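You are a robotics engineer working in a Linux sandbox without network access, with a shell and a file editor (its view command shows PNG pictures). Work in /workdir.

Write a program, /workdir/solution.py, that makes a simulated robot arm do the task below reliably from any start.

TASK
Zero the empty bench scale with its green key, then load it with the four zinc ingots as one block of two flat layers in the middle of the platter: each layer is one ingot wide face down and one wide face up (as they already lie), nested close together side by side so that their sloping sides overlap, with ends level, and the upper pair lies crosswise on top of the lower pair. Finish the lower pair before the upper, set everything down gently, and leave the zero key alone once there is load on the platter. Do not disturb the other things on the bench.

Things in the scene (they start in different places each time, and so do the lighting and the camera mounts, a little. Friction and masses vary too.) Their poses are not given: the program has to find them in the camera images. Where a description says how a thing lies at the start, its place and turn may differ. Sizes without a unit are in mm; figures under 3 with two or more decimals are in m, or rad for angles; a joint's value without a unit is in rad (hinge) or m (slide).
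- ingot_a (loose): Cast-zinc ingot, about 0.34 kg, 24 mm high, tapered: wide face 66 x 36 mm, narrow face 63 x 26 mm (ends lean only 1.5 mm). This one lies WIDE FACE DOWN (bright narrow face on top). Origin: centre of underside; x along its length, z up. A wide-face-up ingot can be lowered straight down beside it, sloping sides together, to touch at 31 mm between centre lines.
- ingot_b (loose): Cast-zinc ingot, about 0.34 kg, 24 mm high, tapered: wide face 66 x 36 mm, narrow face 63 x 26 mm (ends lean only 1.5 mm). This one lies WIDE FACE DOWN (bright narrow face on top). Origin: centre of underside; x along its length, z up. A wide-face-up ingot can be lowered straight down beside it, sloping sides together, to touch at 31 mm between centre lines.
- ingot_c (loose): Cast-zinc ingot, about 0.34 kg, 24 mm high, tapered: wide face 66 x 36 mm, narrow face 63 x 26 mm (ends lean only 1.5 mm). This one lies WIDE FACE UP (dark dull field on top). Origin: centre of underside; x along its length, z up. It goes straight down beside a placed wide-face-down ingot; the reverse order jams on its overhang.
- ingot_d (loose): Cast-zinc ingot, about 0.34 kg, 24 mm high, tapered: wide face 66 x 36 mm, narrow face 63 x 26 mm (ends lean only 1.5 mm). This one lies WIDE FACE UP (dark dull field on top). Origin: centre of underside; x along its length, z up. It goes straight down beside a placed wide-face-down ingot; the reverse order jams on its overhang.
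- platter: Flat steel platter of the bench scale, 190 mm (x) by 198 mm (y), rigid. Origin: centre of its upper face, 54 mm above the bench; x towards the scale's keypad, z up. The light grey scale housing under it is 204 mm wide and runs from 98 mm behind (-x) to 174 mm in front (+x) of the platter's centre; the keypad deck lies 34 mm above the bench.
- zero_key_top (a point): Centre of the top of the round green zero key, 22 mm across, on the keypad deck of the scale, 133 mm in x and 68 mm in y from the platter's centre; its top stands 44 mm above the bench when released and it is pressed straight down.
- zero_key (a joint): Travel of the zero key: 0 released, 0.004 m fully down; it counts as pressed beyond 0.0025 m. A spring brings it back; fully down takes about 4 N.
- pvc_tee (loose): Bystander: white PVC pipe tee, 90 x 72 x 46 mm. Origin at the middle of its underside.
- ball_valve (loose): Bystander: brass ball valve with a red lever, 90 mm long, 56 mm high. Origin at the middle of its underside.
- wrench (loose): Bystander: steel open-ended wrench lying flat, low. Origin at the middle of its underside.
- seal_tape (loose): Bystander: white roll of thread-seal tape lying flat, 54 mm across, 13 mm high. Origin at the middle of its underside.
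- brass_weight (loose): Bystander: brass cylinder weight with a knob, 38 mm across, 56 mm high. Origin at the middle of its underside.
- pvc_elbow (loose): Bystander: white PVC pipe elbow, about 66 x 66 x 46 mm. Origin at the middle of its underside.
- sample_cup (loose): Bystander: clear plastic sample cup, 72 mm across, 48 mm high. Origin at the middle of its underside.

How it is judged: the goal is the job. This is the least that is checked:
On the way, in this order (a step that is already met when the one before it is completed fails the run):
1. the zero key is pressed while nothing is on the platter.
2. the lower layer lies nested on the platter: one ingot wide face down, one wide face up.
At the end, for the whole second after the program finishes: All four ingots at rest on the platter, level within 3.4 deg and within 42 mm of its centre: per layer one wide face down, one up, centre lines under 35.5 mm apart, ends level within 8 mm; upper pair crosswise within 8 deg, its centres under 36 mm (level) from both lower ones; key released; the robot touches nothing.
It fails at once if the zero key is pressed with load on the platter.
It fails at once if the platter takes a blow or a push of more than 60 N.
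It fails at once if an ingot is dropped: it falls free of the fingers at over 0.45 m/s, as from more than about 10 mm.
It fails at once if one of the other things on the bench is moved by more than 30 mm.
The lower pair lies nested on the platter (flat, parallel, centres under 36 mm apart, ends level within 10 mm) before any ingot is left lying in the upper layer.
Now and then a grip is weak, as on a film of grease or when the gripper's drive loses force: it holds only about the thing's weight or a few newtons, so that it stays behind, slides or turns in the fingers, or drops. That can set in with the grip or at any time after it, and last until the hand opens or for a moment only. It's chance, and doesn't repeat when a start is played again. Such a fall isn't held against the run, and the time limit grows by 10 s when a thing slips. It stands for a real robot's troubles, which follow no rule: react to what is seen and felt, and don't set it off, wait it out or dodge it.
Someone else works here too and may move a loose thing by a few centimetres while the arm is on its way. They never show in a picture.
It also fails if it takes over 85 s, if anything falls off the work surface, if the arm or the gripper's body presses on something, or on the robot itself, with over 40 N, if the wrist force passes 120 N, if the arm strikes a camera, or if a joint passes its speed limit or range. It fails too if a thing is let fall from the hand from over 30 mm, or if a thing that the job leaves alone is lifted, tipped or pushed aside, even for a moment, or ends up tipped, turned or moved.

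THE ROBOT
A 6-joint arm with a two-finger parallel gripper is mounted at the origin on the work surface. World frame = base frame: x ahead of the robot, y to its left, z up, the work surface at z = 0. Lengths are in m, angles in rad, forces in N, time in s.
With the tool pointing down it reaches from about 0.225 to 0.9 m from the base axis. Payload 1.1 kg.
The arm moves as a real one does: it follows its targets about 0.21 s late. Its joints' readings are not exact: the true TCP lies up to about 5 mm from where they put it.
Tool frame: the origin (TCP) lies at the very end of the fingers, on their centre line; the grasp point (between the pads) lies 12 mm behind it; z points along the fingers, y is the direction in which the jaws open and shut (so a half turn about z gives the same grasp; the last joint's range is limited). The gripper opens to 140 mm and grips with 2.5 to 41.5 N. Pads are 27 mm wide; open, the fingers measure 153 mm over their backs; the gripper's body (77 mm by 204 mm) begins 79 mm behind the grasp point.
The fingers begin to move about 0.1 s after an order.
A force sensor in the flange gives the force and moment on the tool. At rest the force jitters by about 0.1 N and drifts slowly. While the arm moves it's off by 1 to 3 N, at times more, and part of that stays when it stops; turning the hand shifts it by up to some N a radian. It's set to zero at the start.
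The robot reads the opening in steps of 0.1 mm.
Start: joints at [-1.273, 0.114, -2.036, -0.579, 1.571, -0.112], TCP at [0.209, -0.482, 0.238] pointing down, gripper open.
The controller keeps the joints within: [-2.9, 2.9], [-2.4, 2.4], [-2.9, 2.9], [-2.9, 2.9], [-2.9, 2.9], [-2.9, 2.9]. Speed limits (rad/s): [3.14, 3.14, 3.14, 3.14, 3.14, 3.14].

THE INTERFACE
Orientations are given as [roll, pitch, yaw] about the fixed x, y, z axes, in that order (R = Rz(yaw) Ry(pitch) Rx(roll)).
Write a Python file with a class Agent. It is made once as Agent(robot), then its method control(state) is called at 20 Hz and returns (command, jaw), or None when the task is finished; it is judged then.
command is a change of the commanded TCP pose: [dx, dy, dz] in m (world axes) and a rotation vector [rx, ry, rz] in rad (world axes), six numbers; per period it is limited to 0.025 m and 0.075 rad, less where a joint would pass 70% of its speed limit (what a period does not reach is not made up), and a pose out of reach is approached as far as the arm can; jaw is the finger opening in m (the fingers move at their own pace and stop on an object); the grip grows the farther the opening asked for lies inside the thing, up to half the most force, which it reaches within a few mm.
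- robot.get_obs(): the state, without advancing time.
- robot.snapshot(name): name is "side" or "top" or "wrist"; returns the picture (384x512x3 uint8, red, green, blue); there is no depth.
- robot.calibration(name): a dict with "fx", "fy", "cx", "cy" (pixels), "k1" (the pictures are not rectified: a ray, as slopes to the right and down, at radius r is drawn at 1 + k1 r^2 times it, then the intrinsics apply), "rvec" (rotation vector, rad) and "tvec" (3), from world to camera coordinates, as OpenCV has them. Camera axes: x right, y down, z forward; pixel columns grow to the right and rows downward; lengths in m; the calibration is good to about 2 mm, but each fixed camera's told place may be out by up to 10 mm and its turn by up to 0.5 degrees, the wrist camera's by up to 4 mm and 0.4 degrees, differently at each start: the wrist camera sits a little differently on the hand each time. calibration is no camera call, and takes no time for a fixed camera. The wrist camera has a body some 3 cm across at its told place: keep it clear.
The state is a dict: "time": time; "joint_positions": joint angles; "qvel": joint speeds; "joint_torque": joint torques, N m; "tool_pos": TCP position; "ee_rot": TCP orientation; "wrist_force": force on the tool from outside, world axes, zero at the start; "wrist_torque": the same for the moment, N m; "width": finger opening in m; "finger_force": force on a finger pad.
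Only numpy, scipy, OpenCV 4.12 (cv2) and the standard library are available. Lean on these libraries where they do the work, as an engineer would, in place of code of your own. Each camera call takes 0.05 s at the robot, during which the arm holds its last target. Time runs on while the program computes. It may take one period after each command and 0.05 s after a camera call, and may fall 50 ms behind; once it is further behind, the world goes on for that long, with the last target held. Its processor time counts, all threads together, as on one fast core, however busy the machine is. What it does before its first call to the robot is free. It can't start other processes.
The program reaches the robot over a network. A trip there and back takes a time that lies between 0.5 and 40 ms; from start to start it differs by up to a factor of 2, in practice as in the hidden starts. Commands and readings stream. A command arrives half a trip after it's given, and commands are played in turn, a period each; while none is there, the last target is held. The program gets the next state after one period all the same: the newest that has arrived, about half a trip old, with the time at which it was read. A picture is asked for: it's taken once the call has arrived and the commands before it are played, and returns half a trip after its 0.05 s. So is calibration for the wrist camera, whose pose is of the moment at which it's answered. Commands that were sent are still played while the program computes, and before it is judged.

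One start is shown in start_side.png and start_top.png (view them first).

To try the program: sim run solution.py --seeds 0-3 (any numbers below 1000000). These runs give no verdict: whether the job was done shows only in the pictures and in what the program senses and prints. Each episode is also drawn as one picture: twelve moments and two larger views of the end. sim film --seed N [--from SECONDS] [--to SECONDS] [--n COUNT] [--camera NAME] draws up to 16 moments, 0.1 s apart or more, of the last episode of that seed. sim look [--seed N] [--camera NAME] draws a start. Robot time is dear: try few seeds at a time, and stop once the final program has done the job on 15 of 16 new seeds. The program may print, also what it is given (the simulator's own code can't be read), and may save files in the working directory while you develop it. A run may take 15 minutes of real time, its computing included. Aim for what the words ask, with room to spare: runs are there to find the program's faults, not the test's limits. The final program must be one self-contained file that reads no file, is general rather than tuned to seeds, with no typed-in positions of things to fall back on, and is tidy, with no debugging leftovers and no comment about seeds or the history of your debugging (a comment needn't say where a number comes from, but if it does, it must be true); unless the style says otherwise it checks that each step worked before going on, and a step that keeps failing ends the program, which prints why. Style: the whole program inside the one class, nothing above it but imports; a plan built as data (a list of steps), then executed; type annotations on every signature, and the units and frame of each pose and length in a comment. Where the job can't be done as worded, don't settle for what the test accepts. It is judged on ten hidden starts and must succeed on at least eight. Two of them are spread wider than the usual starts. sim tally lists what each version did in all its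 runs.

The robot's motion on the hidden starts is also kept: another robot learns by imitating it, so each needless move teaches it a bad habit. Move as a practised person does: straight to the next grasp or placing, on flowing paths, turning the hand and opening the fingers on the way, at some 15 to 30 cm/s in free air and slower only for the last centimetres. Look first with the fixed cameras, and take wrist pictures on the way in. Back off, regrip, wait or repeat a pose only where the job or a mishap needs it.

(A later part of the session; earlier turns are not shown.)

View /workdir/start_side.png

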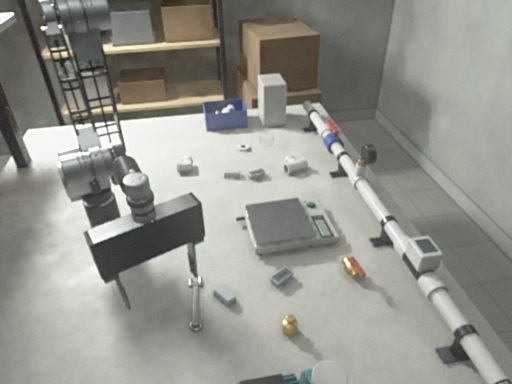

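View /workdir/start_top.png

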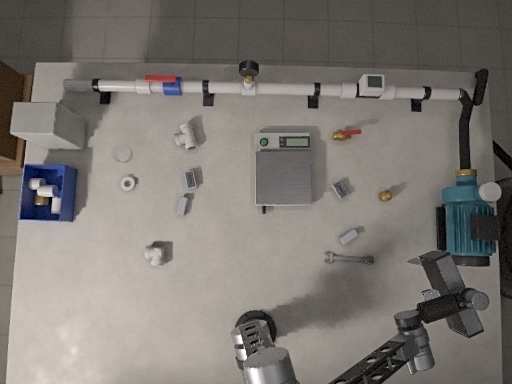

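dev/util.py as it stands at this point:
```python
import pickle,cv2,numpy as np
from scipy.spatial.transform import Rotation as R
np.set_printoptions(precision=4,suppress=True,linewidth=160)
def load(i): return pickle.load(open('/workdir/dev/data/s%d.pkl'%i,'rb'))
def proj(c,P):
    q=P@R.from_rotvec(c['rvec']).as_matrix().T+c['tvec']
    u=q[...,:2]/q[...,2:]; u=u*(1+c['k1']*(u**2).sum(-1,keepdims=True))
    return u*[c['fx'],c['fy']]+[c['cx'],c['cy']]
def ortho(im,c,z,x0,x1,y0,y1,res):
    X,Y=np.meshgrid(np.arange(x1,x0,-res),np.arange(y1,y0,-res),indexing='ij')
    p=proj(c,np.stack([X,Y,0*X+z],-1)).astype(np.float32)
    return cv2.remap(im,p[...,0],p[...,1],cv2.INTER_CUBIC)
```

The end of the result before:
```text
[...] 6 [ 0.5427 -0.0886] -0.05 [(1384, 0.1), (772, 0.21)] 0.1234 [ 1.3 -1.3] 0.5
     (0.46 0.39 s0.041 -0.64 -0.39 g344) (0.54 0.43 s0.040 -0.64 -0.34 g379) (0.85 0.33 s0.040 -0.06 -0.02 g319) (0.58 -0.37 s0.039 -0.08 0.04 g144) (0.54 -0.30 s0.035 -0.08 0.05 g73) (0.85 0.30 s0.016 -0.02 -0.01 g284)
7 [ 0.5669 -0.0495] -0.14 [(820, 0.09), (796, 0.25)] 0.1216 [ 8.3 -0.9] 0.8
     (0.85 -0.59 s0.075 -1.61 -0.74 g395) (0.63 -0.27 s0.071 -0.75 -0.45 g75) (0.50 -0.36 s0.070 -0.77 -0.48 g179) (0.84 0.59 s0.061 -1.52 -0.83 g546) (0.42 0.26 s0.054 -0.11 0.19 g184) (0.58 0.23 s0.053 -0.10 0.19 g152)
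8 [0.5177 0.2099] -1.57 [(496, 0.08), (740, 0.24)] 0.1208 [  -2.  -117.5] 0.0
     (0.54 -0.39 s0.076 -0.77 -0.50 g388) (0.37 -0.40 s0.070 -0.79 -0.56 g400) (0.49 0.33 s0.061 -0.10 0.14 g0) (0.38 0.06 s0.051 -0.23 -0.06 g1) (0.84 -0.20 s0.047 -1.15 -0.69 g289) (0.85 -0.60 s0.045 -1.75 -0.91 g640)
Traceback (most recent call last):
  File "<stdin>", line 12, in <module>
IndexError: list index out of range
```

```bash
cd /workdir/dev; (cat top.py; cat <<'E'
import pickle
HI[0]=.76
class Agent:
    def __init__(s,robot):
        s.r=robot; s.g=None; s.log=[]; s.pics=[]; s.jaw=.14; s.v=np.zeros(4)
    def control(s,st):
        s.st=st
        if s.g is None:
            s.cmd=np.r_[st['tool_pos'],st['ee_rot'][2]]; s.g=s.run()
        s.log.append((dict(st),s.cmd.copy(),s.jaw))
        try: next(s.g)
        except StopIteration:
            pickle.dump((s.log,s.pics),open('/workdir/dev/data/probe1_%d.pkl'%(s.pics[0]['im'].sum()%1000),'wb')); return None
        d=s.v*.05; s.cmd+=d
        return [*d[:3],0,0,d[3]],s.jaw
    def snap(s,n,tag):
        t0=s.r.get_obs(); im=s.r.snapshot(n); t1=s.r.get_obs(); c=s.r.calibration(n); t2=s.r.get_obs()
        s.pics.append(dict(n=n,tag=tag,im=im,cal=c,st=dict(s.st),t0=t0,t1=t1,t2=t2,k=len(s.log)))
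    def go(s,g,V=.25,snaps=()):
        d=np.array(g)-s.cmd; T=max(np.linalg.norm(d[:3])/V,abs(d[3])/1.2,.2)*1.57; n=int(T*20)
        u=(1-np.cos(np.linspace(0,np.pi,n+1)))/2
        for k,du in enumerate(np.diff(u)):
            if k in [int(f*n) for f in snaps]: s.snap('wrist','mov')
            s.v=d*du*20; yield
        s.v=np.zeros(4)
    def wait(s,n):
        s.v=np.zeros(4)
        for _ in range(n): yield
    def run(s):
        s.snap('top','top'); p=s.pics[0]
        key,yaw,_=scale(p['im'],p['cal']); cen=key-rot(yaw)@[.133,.068]
        ing=ingots(p['im'],p['cal'],cen,yaw)[:4]; print(key,yaw,ing)
        s.snap('wrist','start')
        s.jaw=0
        yield from s.go([*key,.12,yaw],snaps=(.7,.85)); yield from s.wait(14); s.snap('wrist','key')
        yield from s.go([*key,.06,yaw]); yield from s.wait(14); s.snap('wrist','key')
        yield from s.go([*key,.12,yaw])
        s.jaw=.084
        for p,a,*_ in sorted(ing,key=lambda i:-i[0][1])[:3]:
            az=np.arctan2(p[1],p[0]); y=az+(a-az)%np.pi-np.pi/2
            yield from s.go([*p,.12,y],snaps=(.6,.8)); yield from s.wait(14); s.snap('wrist','ing')
            yield from s.go([*p,.06,y],V=.12,snaps=(.7,)); yield from s.wait(14); s.snap('wrist','ing')
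            yield from s.go([*p,.1,y])
E
) > probe1.py; cd ..; sim run dev/probe1.py --seeds 4; cd dev; python3 - <<'E'
from util import *
import glob
log,pics=pickle.load(open(glob.glob('data/probe1_*')[0],'rb'))
for p in pics: print(p['tag'],[round(p[k]['time'],4) for k in('st','t0','t1','t2')],round(log[p['k']][0]['time'],4),p['t2']['tool_pos'])
ims=[p['im'][...,::-1] for p in pics[1:]]
sel=[0,2,3,4,5,7,9,10,12,14,16,19]
cv2.imwrite('../pics/z.png',np.vstack([np.hstack([ims[i] for i in sel[r*3:r*3+3]]) for r in range(4)]))
for st,c,j in log[:130:2]: print(round(st['time'],3),c,(st['tool_pos']-c[:3])*1000,st['ee_rot'],st['wrist_force'],st['width'],round(st['finger_force'],1))
E
```

View /workdir/pics/z.png

```text
seed 4: ran (23.82 s, 0.12 s of it while the program computed)
  peaks (forces smoothed over 0.04 s; joint_speed as a share of its limit): {'wrist_N': 1.21, 'joint_speed': 0.47}
  printed:
    [0.58830415 0.08779724] -0.21812529807041914 [(array([ 0.525, -0.378]), np.float64(2.0943951023931953), np.float32(0.06571497), np.float32(-0.7420416), np.float32(-0.4809184)), (array([0.624, 0.225]), np.float64(0.0), np.float32(0.06425002), np.float32(-0.70651245), np.float32(-0.47941494)), (array([ 0.558, -0.204]), np.float64(2.2689280275926285), np.float32(0.053313155), np.float32(-0.07561493), np.float32(0.14262486)), (array([0.402, 0.372]), np.float64(1.9198621771937623), np.float32(0.050678797), np.float32(-0.07305145), np.float32(0.19684839))]
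seed 4 drawn, picture: /workdir/pics/film_25_4.png
1 run
top [0.0, 0.0, 0.0667, 0.0667] 0.3333 [ 0.209  -0.4808  0.2377]
start [0.0, 0.1833, 0.2583, 0.2833] 0.3333 [ 0.2089 -0.4808  0.2377]
mov [3.2833, 3.2833, 3.3667, 3.3833] 3.4333 [ 0.4896 -0.06    0.1514]
mov [4.0333, 4.0333, 4.1083, 4.1333] 4.1833 [0.5559 0.0372 0.1312]
key [5.5333, 5.5333, 5.6083, 5.6333] 5.6833 [0.5885 0.087  0.1208]
key [6.6833, 6.6833, 6.7667, 6.7917] 6.8417 [0.5887 0.0871 0.0611]
mov [8.3917, 8.3917, 8.475, 8.5] 8.55 [0.484  0.2475 0.1207]
mov [8.9, 8.9, 8.975, 9.0] 9.05 [0.4348 0.3209 0.1208]
ing [10.15, 10.15, 10.225, 10.25] 10.3 [0.4023 0.3712 0.1207]
mov [10.75, 10.75, 10.8333, 10.8583] 10.9083 [0.4023 0.3713 0.0885]
ing [11.8083, 11.8083, 11.8917, 11.9167] 11.9667 [0.4023 0.3713 0.0609]
mov [13.1667, 13.1667, 13.2417, 13.2667] 13.3167 [0.5128 0.2991 0.1109]
mov [13.6167, 13.6167, 13.6917, 13.7167] 13.7667 [0.5805 0.2541 0.117 ]
ing [14.7667, 14.7667, 14.8417, 14.8667] 14.9167 [0.6242 0.2243 0.1208]
mov [15.3667, 15.3667, 15.45, 15.475] 15.525 [0.6242 0.2243 0.0885]
ing [16.425, 16.425, 16.5083, 16.525] 16.575 [0.6243 0.2243 0.0609]
mov [18.425, 18.425, 18.5, 18.525] 18.575 [ 0.587  -0.0219  0.1124]
mov [19.075, 19.075, 19.15, 19.175] 19.225 [ 0.5678 -0.1405  0.1174]
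ing [20.425, 20.425, 20.5083, 20.5333] 20.5833 [ 0.5582 -0.2046  0.1207]
mov [21.0333, 21.0333, 21.1167, 21.1417] 21.1917 [ 0.5582 -0.2047  0.0885]
ing [22.0917, 22.0917, 22.1667, 22.1917] 22.2417 [ 0.5583 -0.2048  0.0609]
0.0 [ 0.2089 -0.4808  0.2377 -1.161 ] [0. 0. 0.] [-3.1413  0.0022 -1.161 ] [0. 0. 0.] 0.13968 0.0
0.383 [ 0.2094 -0.48    0.2376 -1.1598] [-0.4954 -0.7397  0.1683] [-3.1413  0.0022 -1.161 ] [-0.2413  0.049  -0.142 ] 0.13968 0.0
0.483 [ 0.2109 -0.4778  0.2371 -1.1561] [-1.9808 -2.9584  0.7086] [-3.1414  0.0021 -1.161 ] [ 0.084   0.162  -0.0556] 0.130752 0.0
0.583 [ 0.2134 -0.4741  0.2363 -1.15  ] [-3.9759 -6.265   1.7614] [-3.1415  0.0011 -1.1599] [-0.1033  0.1426 -0.1877] 0.110736 0.0
0.683 [ 0.2168 -0.469   0.2353 -1.1415] [-5.9067 -9.455   2.5248] [-3.1415  0.0005 -1.1562] [0.0461 0.755  0.1856] 0.089136 0.0
0.783 [ 0.2212 -0.4624  0.2339 -1.1306] [ -7.8453 -12.4795   3.1241] [-3.1415  0.0005 -1.1503] [ 0.8831 -0.3516 -0.002 ] 0.06739200000000001 0.0
0.883 [ 0.2265 -0.4545  0.2323 -1.1174] [ -9.7547 -15.526    3.7827] [-3.1416  0.0003 -1.1421] [ 0.6091  0.5142 -0.2819] 0.045504 0.0
0.983 [ 0.2327 -0.4452  0.2303 -1.102 ] [-11.6658 -18.5473   4.4347] [-3.1416  0.0002 -1.1316] [ 0.4801 -0.1854  0.1482] 0.02376 0.0
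1.083 [ 0.2397 -0.4346  0.2282 -1.0845] [-13.5314 -21.4962   5.0748] [-3.1416  0.0001 -1.1189] [0.6678 0.3551 0.8691] 0.004608 0.0
1.183 [ 0.2476 -0.4228  0.2257 -1.0649] [-15.3622 -24.3607   5.6781] [ 3.1416  0.0001 -1.104 ] [0.6403 0.1237 0.6405] 0.000576 0.0
1.283 [ 0.2563 -0.4098  0.223  -1.0433] [-17.1229 -27.123    6.2541] [ 3.1416  0.0001 -1.087 ] [0.2045 0.0289 0.3735] 0.000432 0.0
1.383 [ 0.2657 -0.3957  0.2201 -1.0199] [-18.8005 -29.7425   6.7936] [ 3.1416  0.0001 -1.0679] [ 1.2235  0.0813 -0.8419] 0.000432 0.0
1.483 [ 0.2758 -0.3805  0.217  -0.9948] [-20.3632 -32.2264   7.3184] [-3.1416  0.     -1.0468] [ 0.8808 -0.6257 -1.6186] 0.000432 0.0
1.583 [ 0.2866 -0.3644  0.2136 -0.968 ] [-21.8194 -34.5456   7.7933] [-3.1416  0.     -1.0239] [ 0.6756 -1.1228 -0.0864] 0.000432 0.0
1.683 [ 0.2979 -0.3474  0.2101 -0.9399] [-23.1865 -36.7028   8.2511] [ 3.1416 -0.     -0.9993] [ 0.3993 -0.719  -0.1513] 0.000432 0.0
1.783 [ 0.3098 -0.3297  0.2064 -0.9104] [-24.4448 -38.6856   8.6729] [-3.1416 -0.0001 -0.9731] [ 1.5242 -0.8051 -0.1403] 0.000432 0.0
1.883 [ 0.3221 -0.3112  0.2026 -0.8798] [-25.5683 -40.4716   9.0595] [ 3.1416 -0.0002 -0.9454] [ 1.3724 -0.8196  0.5233] 0.000432 0.0
1.983 [ 0.3348 -0.2921  0.1987 -0.8481] [-26.5635 -42.0454   9.3898] [ 3.1416 -0.0002 -0.9163] [ 1.8577 -0.5362  0.6302] 0.000432 0.0
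2.083 [ 0.3479 -0.2725  0.1946 -0.8157] [-27.4239 -43.4268   9.6853] [ 3.1416 -0.0003 -0.8861] [ 1.4824 -0.975   0.6376] 0.000432 0.0
2.183 [ 0.3612 -0.2526  0.1905 -0.7826] [-28.1445 -44.554    9.9251] [ 3.1416 -0.0003 -0.8548] [ 1.1877 -0.8678  0.7533] 0.000432 0.0
2.283 [ 0.3747 -0.2323  0.1863 -0.749 ] [-28.6846 -45.5251  10.693 ] [-3.1416 -0.0016 -0.8226] [ 0.4892 -0.9407  0.5641] 0.000432 0.0
2.383 [ 0.3884 -0.2119  0.182  -0.7151] [-29.0698 -46.2576  11.1107] [-3.1415 -0.0023 -0.7898] [ 1.8039 -1.6794 -0.4734] 0.000432 0.0
2.483 [ 0.4021 -0.1914  0.1778 -0.681 ] [-29.361  -46.7025  11.2023] [-3.1415 -0.0023 -0.7564] [ 1.5014 -1.6469  0.2407] 0.000432 0.0
2.583 [ 0.4157 -0.1709  0.1735 -0.6471] [-29.509  -46.9075  11.2392] [-3.1414 -0.0022 -0.7226] [ 1.6163 -1.4605  0.1478] 0.000432 0.0
2.683 [ 0.4293 -0.1505  0.1693 -0.6133] [-29.6493 -46.7656  11.0845] [-3.1414 -0.0019 -0.6887] [ 1.245  -0.8158  1.1266] 0.000432 0.0
2.783 [ 0.4427 -0.1304  0.1652 -0.5799] [-30.3165 -46.0041  10.2575] [ 3.1416  0.0002 -0.6547] [ 1.1115 -1.762   0.3975] 0.000432 0.0
2.883 [ 0.4559 -0.1106  0.1611 -0.5471] [-30.1031 -45.4872  10.11  ] [ 3.1415  0.0004 -0.6209] [ 1.4819 -0.6881  0.3704] 0.000432 0.0
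2.983 [ 0.4688 -0.0913  0.1571 -0.5151] [-29.6323 -44.7846  10.0165] [ 3.1415  0.0004 -0.5875] [ 1.77   -0.6494 -0.3048] 0.000432 0.0
3.083 [ 0.4814 -0.0725  0.1532 -0.4839] [-29.044  -43.8128   9.8329] [ 3.1415  0.0004 -0.5546] [ 2.1106 -1.2808 -0.7313] 0.000432 0.0
3.183 [ 0.4935 -0.0543  0.1494 -0.4538] [-28.3071 -42.5946   9.5916] [ 3.1415  0.0005 -0.5224] [ 3.6863 -1.8857  0.9616] 0.000432 0.0
3.283 [ 0.5051 -0.037   0.1458 -0.425 ] [-27.4141 -41.1506   9.3081] [ 3.1415  0.0006 -0.4911] [ 3.168  -1.0786  0.5534] 0.000432 0.0
3.483 [ 0.5161 -0.0204  0.1424 -0.3975] [-18.1655 -26.5177   5.9536] [ 3.1413  0.0014 -0.4394] [ 3.4443 -0.7629 -0.4424] 0.000432 0.0
3.583 [ 0.5266 -0.0047  0.1392 -0.3716] [-21.1477 -31.6506   7.3716] [ 3.1415  0.0004 -0.4225] [ 3.0377 -1.3971  0.655 ] 0.000432 0.0
3.683 [ 0.5363  0.0099  0.1361 -0.3473] [-21.4537 -33.4766   7.983 ] [-3.1415 -0.0005 -0.4012] [ 2.4694 -2.1612  0.0967] 0.000432 0.0
3.783 [ 0.5454  0.0235  0.1333 -0.3248] [-20.6213 -32.7342   7.5944] [-3.1416 -0.0001 -0.3772] [ 3.3066 -1.3088  0.2443] 0.000432 0.0
3.883 [ 0.5537  0.0359  0.1307 -0.3042] [-19.298  -30.7888   6.9651] [ 3.1415  0.0002 -0.3533] [ 2.5095 -1.7422 -1.0776] 0.000432 0.0
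3.983 [ 0.5612  0.0471  0.1284 -0.2856] [-17.531  -28.3475   6.5072] [-3.1415 -0.0004 -0.3307] [ 3.3151 -2.2595 -0.0169] 0.000432 0.0
4.183 [ 0.5678  0.057   0.1264 -0.2691] [ -8.8141 -15.0991   3.7521] [-3.1414 -0.0006 -0.2924] [ 3.5745 -2.5484 -0.0068] 0.000432 0.0
4.283 [ 0.5735  0.0657  0.1246 -0.2548] [-10.5555 -17.1222   4.047 ] [-3.1416 -0.     -0.2817] [ 3.5587 -2.1255 -1.2383] 0.000432 0.0
4.383 [ 0.5784  0.0729  0.1231 -0.2428] [-10.7392 -17.6128   4.4677] [-3.1415 -0.0005 -0.2706] [ 3.1372 -1.855  -0.188 ] 0.000432 0.0
4.483 [ 0.5823  0.0788  0.1219 -0.2331] [ -9.556  -16.024    4.1505] [-3.1414 -0.0005 -0.2583] [ 3.364  -1.9627 -0.7975] 0.000432 0.0
4.583 [ 0.5852  0.0832  0.121  -0.2258] [ -7.8981 -13.3714   3.4106] [-3.1415 -0.0001 -0.2466] [ 3.5831 -0.9537 -0.4946] 0.000432 0.0
4.683 [ 0.5872  0.0861  0.1203 -0.2209] [ -5.9923 -10.2936   2.6824] [ 3.1416  0.0001 -0.2366] [ 4.335  -2.0235 -0.7389] 0.000432 0.0
4.783 [ 0.5882  0.0876  0.12   -0.2184] [-3.9462 -7.08    1.9964] [ 3.1416  0.0002 -0.2289] [ 3.8276 -2.3626  0.7907] 0.000432 0.0
4.883 [ 0.5883  0.0878  0.12   -0.2181] [-1.9317 -4.0068  1.3891] [ 3.1416  0.0001 -0.2235] [ 3.9398 -1.4956  0.1414] 0.000432 0.0
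4.983 [ 0.5883  0.0878  0.12   -0.2181] [-0.7378 -2.179   1.0232] [ 3.1416  0.0001 -0.2205] [ 3.5442 -1.615   0.0704] 0.000432 0.0
5.083 [ 0.5883  0.0878  0.12   -0.2181] [-0.191  -1.3998  0.9179] [ 3.1416  0.     -0.2192] [ 3.8021 -1.1242 -0.3407] 0.000432 0.0
5.183 [ 0.5883  0.0878  0.12   -0.2181] [ 0.0353 -1.0883  0.8782] [-3.1416 -0.     -0.2187] [ 3.7022 -1.4517 -0.3222] 0.000432 0.0
5.283 [ 0.5883  0.0878  0.12   -0.2181] [ 0.1391 -0.9495  0.866 ] [-3.1416 -0.     -0.2185] [ 3.6655 -1.6382  0.0408] 0.000432 0.0
5.383 [ 0.5883  0.0878  0.12   -0.2181] [ 0.1814 -0.8794  0.8233] [-3.1416  0.     -0.2184] [ 3.6418 -1.4824 -0.0675] 0.000432 0.0
5.483 [ 0.5883  0.0878  0.12   -0.2181] [ 0.2041 -0.8267  0.7999] [ 3.1416  0.     -0.2183] [ 3.8062 -1.4196  0.0322] 0.000432 0.0
5.683 [ 0.5883  0.0878  0.117  -0.2181] [ 0.2207 -0.7722  3.7341] [ 3.1416  0.0001 -0.2182] [ 3.7274 -1.3427 -0.0552] 0.000432 0.0
5.783 [ 0.5883  0.0878  0.0967 -0.2181] [ 0.2174 -0.7436 23.535 ] [ 3.1414  0.0006 -0.2181] [ 3.4567 -1.4389  0.1529] 0.000432 0.0
5.883 [ 0.5883  0.0878  0.0713 -0.2181] [ 2.2189 -0.6075 43.8842] [-3.1402 -0.0052 -0.2181] [ 3.0596 -1.9353  1.6384] 0.000432 0.0
5.983 [ 0.5883  0.0878  0.06   -0.2181] [ 2.2927 -0.6    38.7953] [-3.1404 -0.0044 -0.2181] [ 4.1224 -2.0407  0.3563] 0.000432 0.0
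6.083 [ 0.5883  0.0878  0.06   -0.2181] [ 0.8608 -0.6672 19.0511] [ 3.1412  0.0013 -0.2181] [ 3.7324 -1.5169 -0.2544] 0.000432 0.0
6.183 [ 0.5883  0.0878  0.06   -0.2181] [-0.2447 -0.7357  6.9853] [ 3.1403  0.0046 -0.2181] [ 3.8584 -1.7124 -0.3847] 0.000432 0.0
6.283 [ 0.5883  0.0878  0.06   -0.2181] [ 0.216  -0.7001  3.3136] [ 3.1411  0.002  -0.2181] [ 3.3465 -1.8805  0.4901] 0.000432 0.0
6.383 [ 0.5883  0.0878  0.06   -0.2181] [ 0.7513 -0.67    2.6144] [-3.1414 -0.0007 -0.2181] [ 3.8229 -2.4101  0.8312] 0.000432 0.0
6.483 [ 0.5883  0.0878  0.06   -0.2181] [ 0.8062 -0.6727  2.198 ] [-3.1412 -0.0015 -0.2181] [ 3.5658 -2.0478  0.5223] 0.000432 0.0
6.583 [ 0.5883  0.0878  0.06   -0.2181] [ 0.6422 -0.6833  1.7385] [-3.1413 -0.0012 -0.2181] [ 3.4272 -1.8834  0.7583] 0.000432 0.0
6.683 [ 0.5883  0.0878  0.06   -0.2181] [ 0.4761 -0.6686  1.3402] [-3.1413 -0.0007 -0.2181] [ 3.7124 -2.0877  0.736 ] 0.000432 0.0
6.892 [ 0.5883  0.0878  0.0713 -0.2181] [  0.3158  -0.682  -10.3348] [-3.1414 -0.0002 -0.2181] [ 4.1361 -2.0688  0.7889] 0.000432 0.0
6.992 [ 0.5883  0.0878  0.0967 -0.2181] [ -0.6327  -0.7184 -34.5587] [ 3.1409  0.0028 -0.2181] [ 5.0282 -1.8455 -0.6898] 0.000432 0.0
7.092 [ 0.5883  0.0878  0.117  -0.2181] [ -2.081   -0.7992 -44.6664] [ 3.1396  0.0076 -0.2181] [ 3.597  -2.0081 -1.6894] 0.000432 0.0
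```

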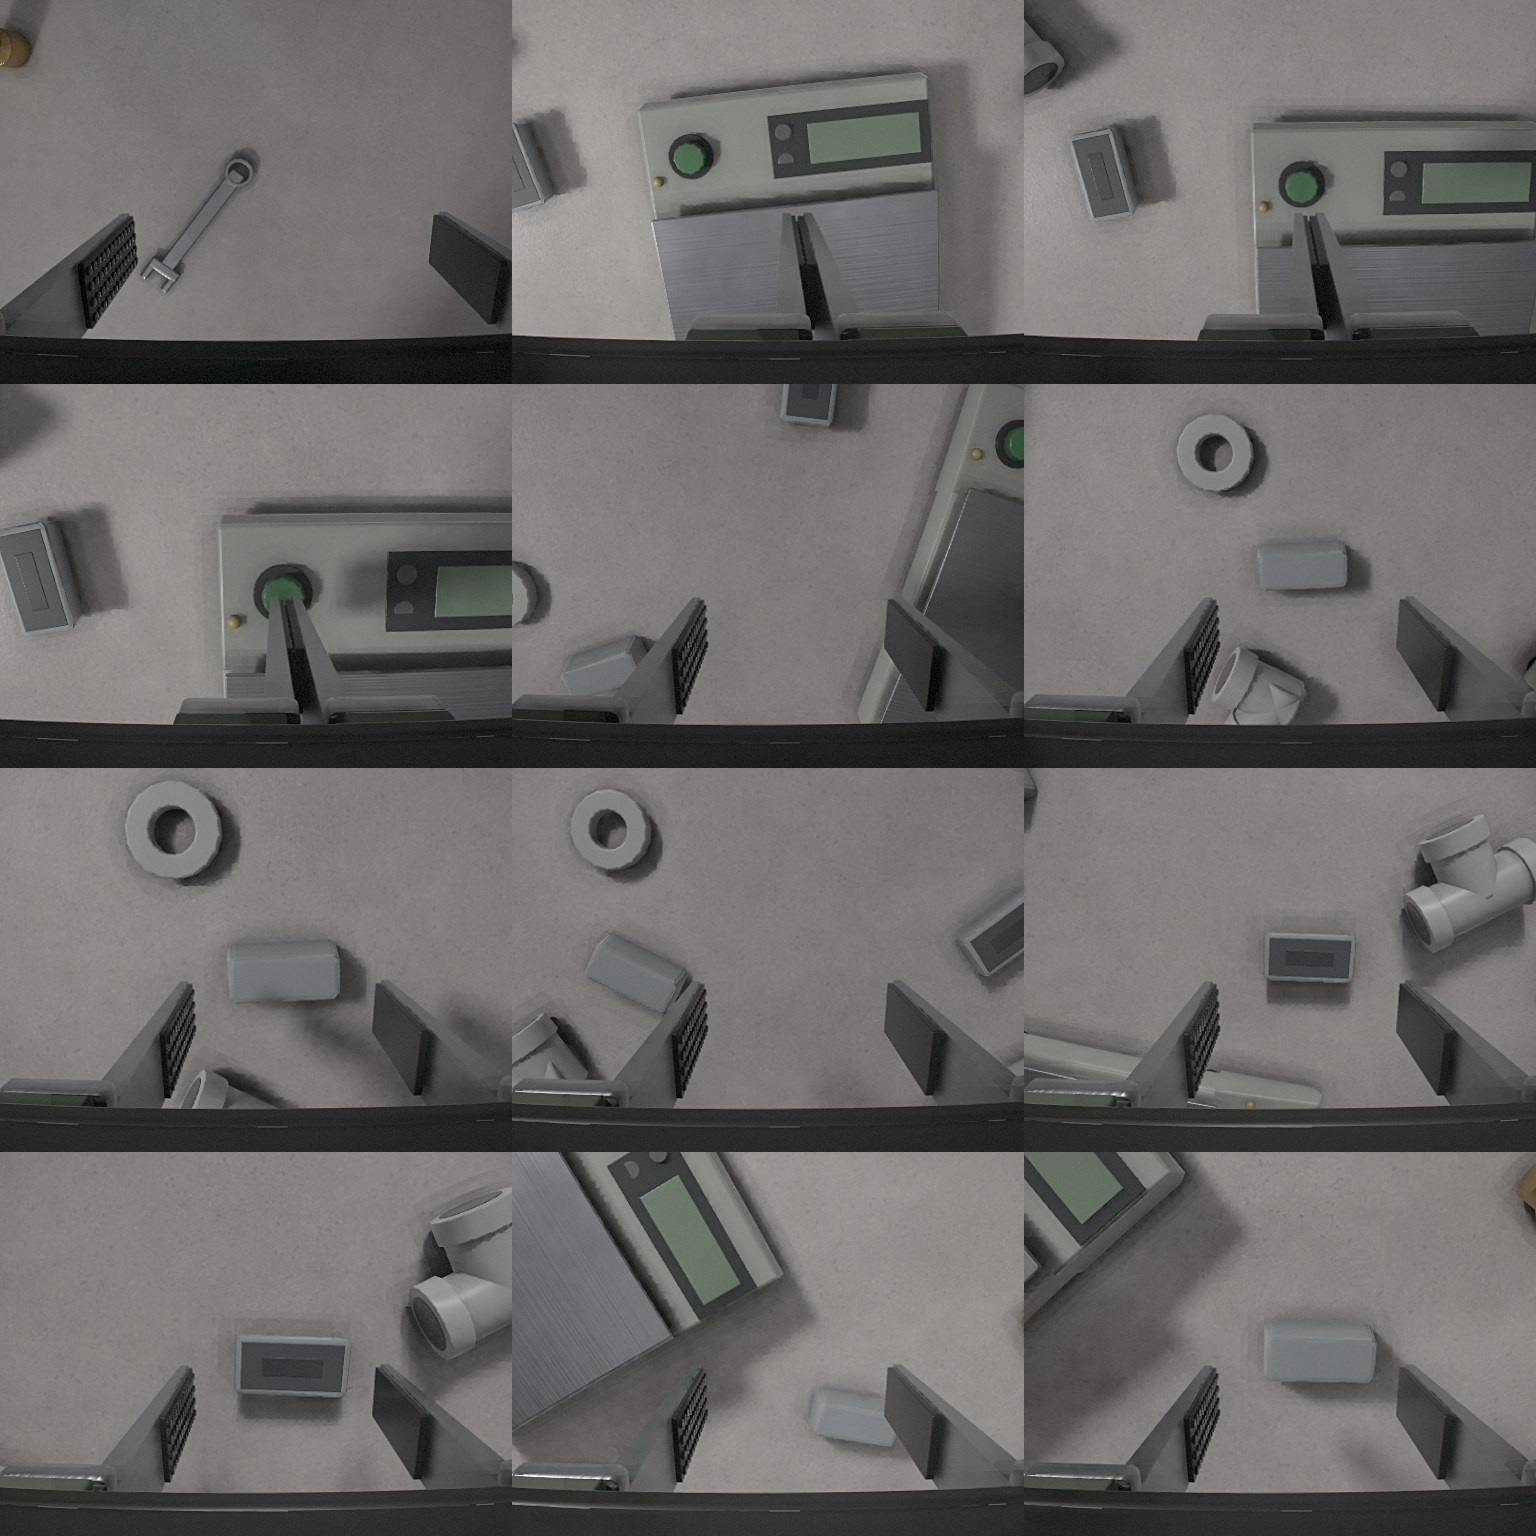

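```bash
cd /workdir/dev; python3 - <<'E'
from util import *
import glob
log,pics=pickle.load(open(glob.glob('data/probe1_*')[0],'rb'))
ims=[p['im'] for p in pics[1:]]
def z(im,x,y,w=150,h=100,ch=False):
    c=im[y:y+h,x:x+w].astype('f4')
    if ch: c=cv2.GaussianBlur(c,(0,0),.8)+8; c=np.repeat((120+900*np.log(c[...,2]/c[...,0]))[...,None],3,2)
    else: c=c*1.6
    return cv2.resize(np.clip(c[...,::-1],0,255).astype('u1'),None,fx=5,fy=5,interpolation=cv2.INTER_CUBIC)
cv2.imwrite('../pics/z.png',np.vstack([np.hstack([z(ims[9],210,155),z(ims[9],210,155,ch=True)]),np.hstack([z(ims[14],215,165),z(ims[14],215,165,ch=True)]),np.hstack([z(ims[0],0,205,h=150),z(ims[0],362,205,h=150)])]))
cv2.imwrite('../pics/z2.png',np.vstack([np.hstack([load(r*3+c)['wrist'][170:,:,::-1] for c in range(3)]) for r in range(6)]))
E
```

View /workdir/pics/z.png

View /workdir/pics/z2.png

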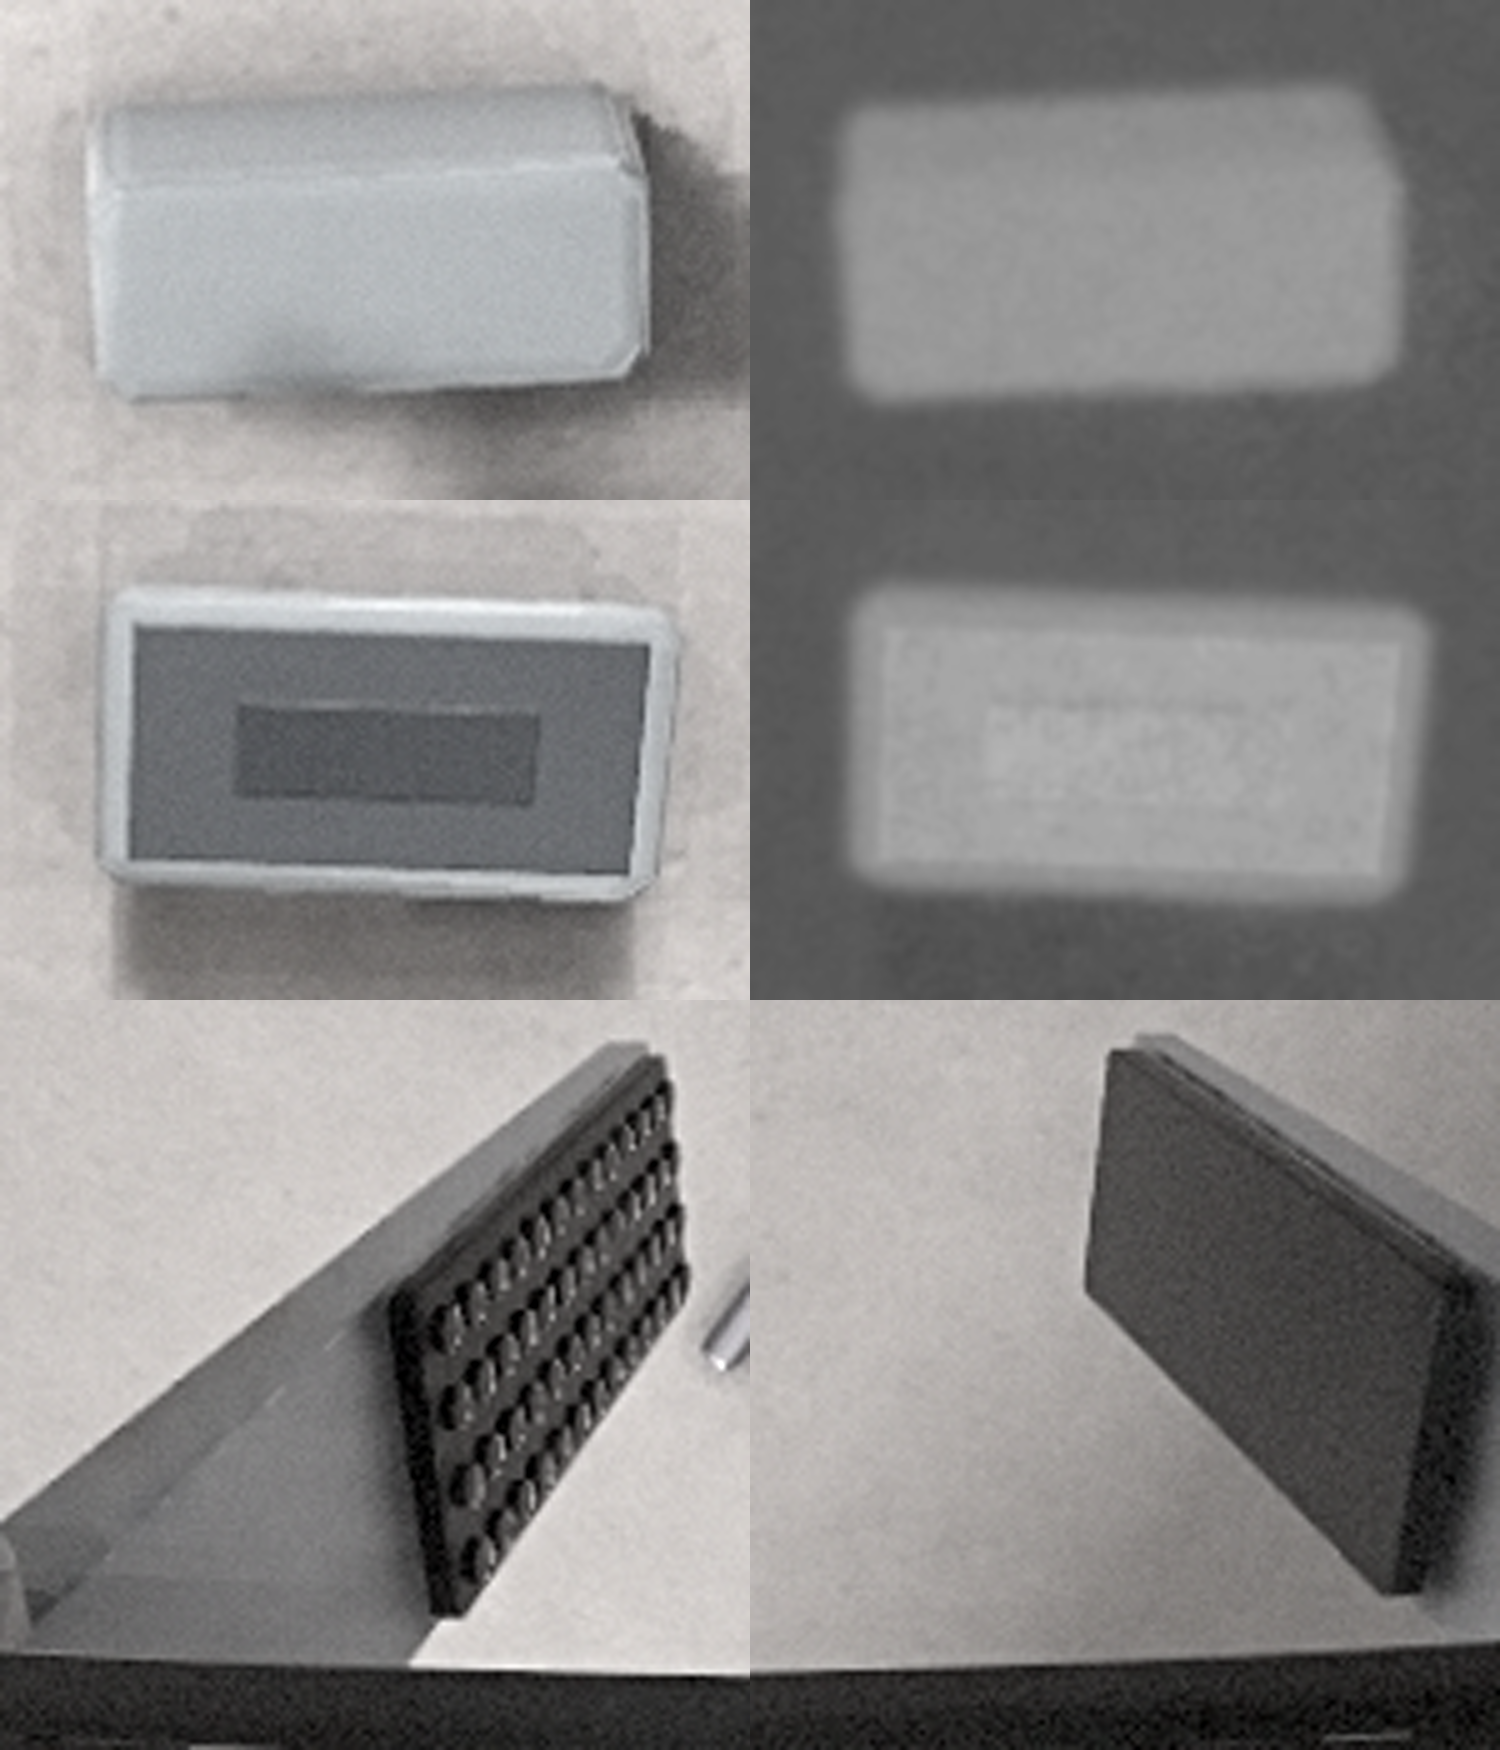

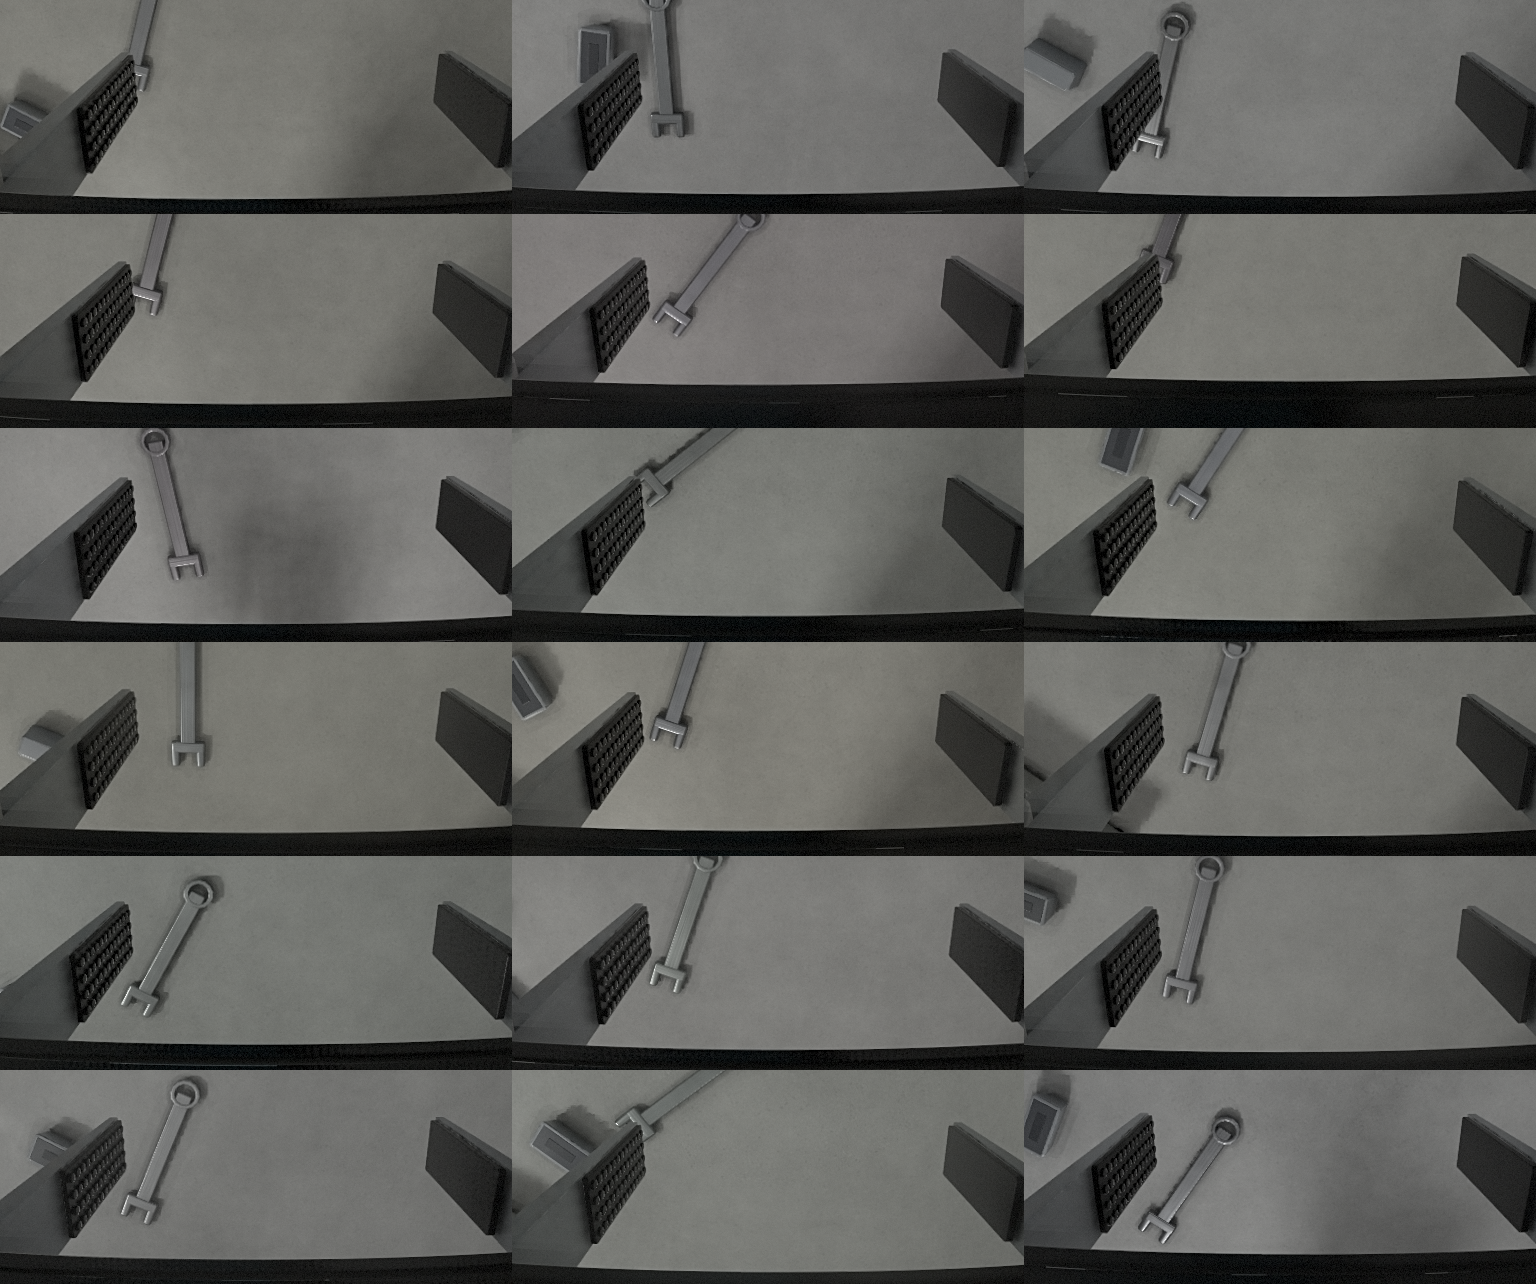

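```bash
cd /workdir/dev; cat > handcal.py <<'E'
from util import *
from scipy.optimize import least_squares
def lines(m,w):
    t=np.linspace(0,1,14)[:,None]
    L=[((9,w+m[0],0),(-10,w+m[0],0)),((-m[2],w+m[0],-3),(-m[2],w+m[0],-34)),
       ((-10,-w-m[1],0),(9,-w-m[1],0)),((-m[2],-w-m[5],-34),(-m[2],-w-m[5],-3)),
       ((m[3],5,m[4]),(m[3],-25,m[4]))]
    return [(np.array(a)*(1-t)+np.array(b)*t)/1000 for a,b in L]
def pj(D,p,P):
    q=(P-D['p']-p[:3]/1000)@R.from_rotvec(p[3:]/1000).as_matrix()@D['R'];c=D['wrist_cal']
    u=q[:,:2]/q[:,2:];u=u*(1+c['k1']*(u**2).sum(1,keepdims=True));return u*c['fx']+[c['cx'],c['cy']]
Ds=[load(i) for i in range(24)]
for D in Ds:
    c=D['wrist_cal'];Rc=R.from_rotvec(c['rvec']).as_matrix();Rt=R.from_euler('xyz',D['state']['ee_rot']).as_matrix()
    D['p']=Rt.T@(-Rc.T@c['tvec']-D['state']['tool_pos']);D['R']=Rt.T@Rc.T;D['x']=np.zeros(6)
    D['g']=cv2.GaussianBlur(D['wrist'].astype('f4').mean(2),(0,0),1)
def meas(D,m,reach):
    T=[];N=[]
    for k,l in enumerate(lines(m,69.84)):
        px=pj(D,D['x'],l);t=px[-1]-px[0];t/=np.linalg.norm(t);n=np.array([-t[1],t[0]])
        r=reach*(2 if k==4 else 1);s=np.arange(-r,r+.1,.25);g=(px[:,None]+s[:,None]*n).astype('f4')
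        v=cv2.remap(D['g'],g[...,0],g[...,1],cv2.INTER_CUBIC,borderMode=1);d=v[:,4:]-v[:,:-4]
        T.append(px+s[d.argmax(1)+2][:,None]*n);N.append(np.tile(n,(len(l),1)))
    D['T']=np.vstack(T);D['N']=np.vstack(N)
def res(D,x,m): return np.r_[((pj(D,x,np.vstack(lines(m,69.84)))-D['T'])*D['N']).sum(1),x/[8,8,8,8,8,8]]
m=np.array([0,0,12.5,38.5,-135,1.])
for reach in (16,8,4,3):
    for D in Ds: meas(D,m,reach if reach<16 else 16)
    f=lambda z:np.concatenate([res(D,z[6+6*i:12+6*i],z[:6]) for i,D in enumerate(Ds)])
    z=least_squares(f,np.r_[m,np.concatenate([D['x'] for D in Ds])],loss='soft_l1',max_nfev=25).x;m=z[:6]
    for i,D in enumerate(Ds): D['x']=z[6+6*i:12+6*i]
    print(m)
for D in Ds: print(D['x'],np.sqrt((res(D,D['x'],m)[:70].reshape(5,-1)**2).mean(1)))
D=Ds[4];im=cv2.resize(D['wrist'][...,::-1],None,fx=3,fy=3,interpolation=cv2.INTER_CUBIC)
l=np.vstack(lines(m,69.84))
for p in pj(D,D['x'],np.vstack([l,l[:56]*[-1,1,1]])): cv2.circle(im,tuple(int(v) for v in p*3+1.5),1,(0,255,255),-1)
cv2.imwrite('../pics/z.png',im[550:])
E
time python3 handcal.py
```

View /workdir/pics/z.png

```text
[   2.0368    1.1672   14.3654   35.6045 -131.5244    1.3915]
[   2.1697    0.9359   14.6111   34.1366 -129.7962    1.2095]
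[   2.2596    0.8229   14.6026   32.2461 -127.294     1.1019]
[   2.4297    0.6802   14.6542   30.2639 -124.7488    0.9645]
[ 1.0346 -1.3384  0.2574 -4.5886  3.053   2.7946] [0.0113 0.2472 0.3345 0.6807 0.1398]
[ 0.6413  3.1022 -0.2917 -1.6034  2.5208  3.1542] [0.0671 0.2086 0.2245 0.2539 0.1658]
[ 2.0756  0.1903 -1.4227  3.6587  1.2492 -1.8931] [0.0043 0.1747 0.3488 0.7465 0.1454]
[-0.8759  0.2962  0.9789 -1.096   0.3299  2.1013] [0.0874 0.1575 0.7669 0.259  0.1661]
[-0.5333 -0.1748 -3.3624 -3.7974 -6.3147  3.4404] [0.1335 0.3052 0.2997 0.2283 0.0781]
[-2.2085 -0.6714 -1.6606  0.4979 -8.331  -1.4617] [0.1069 0.2462 0.4047 0.3145 0.169 ]
[-0.8451 -0.7393  1.9945 -0.8395  3.1401  3.1717] [0.0069 0.1768 0.3959 0.1967 0.1564]
[-0.7741  1.6397  0.234  -0.2296  2.0321  4.4029] [0.1153 0.239  0.2818 0.3571 0.1396]
[ 0.2674  1.9191  0.0612  2.8902  0.4719 -2.7032] [0.0118 0.2091 0.2578 0.1836 0.1364]
[-0.1683 -1.304   0.6619  0.6444 -3.9676 -0.1585] [0.1052 0.2205 0.2928 0.2618 0.075 ]
[ 1.8133  2.3991 -2.6834 -4.1809 -1.0926  2.0672] [0.1154 0.2201 0.2207 0.2668 0.0732]
[ 2.1215 -0.8101 -2.125   2.3564  1.8514 -1.6531] [0.0959 0.2089 0.2989 0.247  0.0664]
[-1.7355  0.5347  1.8726 -1.3675 -0.6255 -0.1126] [0.1113 0.1424 0.2895 0.3218 0.1648]
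[-0.2952 -1.7542  1.3358  1.3628 -2.2485 -1.659 ] [0.0632 0.1722 0.3001 0.263  0.0926]
[ 0.9852 -0.6893 -0.1186 -1.4564  0.8599  0.8511] [0.0955 0.1754 0.3682 0.27   0.0554]
[-1.6274  3.9162  1.4921 -1.775   4.2777  1.0267] [0.1136 0.2107 0.2588 0.2541 0.066 ]
[ 0.8358  0.9913  1.0076  1.1959  4.6985 -1.6559] [0.1159 0.172  0.3228 0.2482 0.1142]
[-2.5445  1.0026  2.1858  1.8918 -2.3841 -2.9026] [0.1328 0.2231 0.3539 0.2674 0.1412]
[ 1.0681  0.0579  1.5895  2.5607  4.3113 -2.2159] [0.1176 0.2386 0.2837 0.2464 0.1425]
[ 0.8137  2.2321 -0.431  -0.0424 -3.9964 -3.438 ] [0.0647 0.246  0.3428 0.2509 0.1038]
[-1.0264 -0.3871  0.8169 -3.3801  1.6642  0.2032] [0.1157 0.1491 0.5675 0.5702 0.1842]
[-1.4257  0.3097  0.6579  1.5191 -3.293   0.3663] [0.1372 0.199  0.4281 0.2509 0.116 ]
[ 1.3572 -0.6153 -1.729  -2.0443 -5.355   1.4383] [0.1077 0.2018 0.6685 0.2948 0.1525]
[-0.4899 -1.1911  2.3479 -2.4533  4.5561 -6.9606] [0.1336 0.196  0.3007 1.2601 0.2151]

real	0m13.118s
user	0m28.264s
sys	0m0.274s
```

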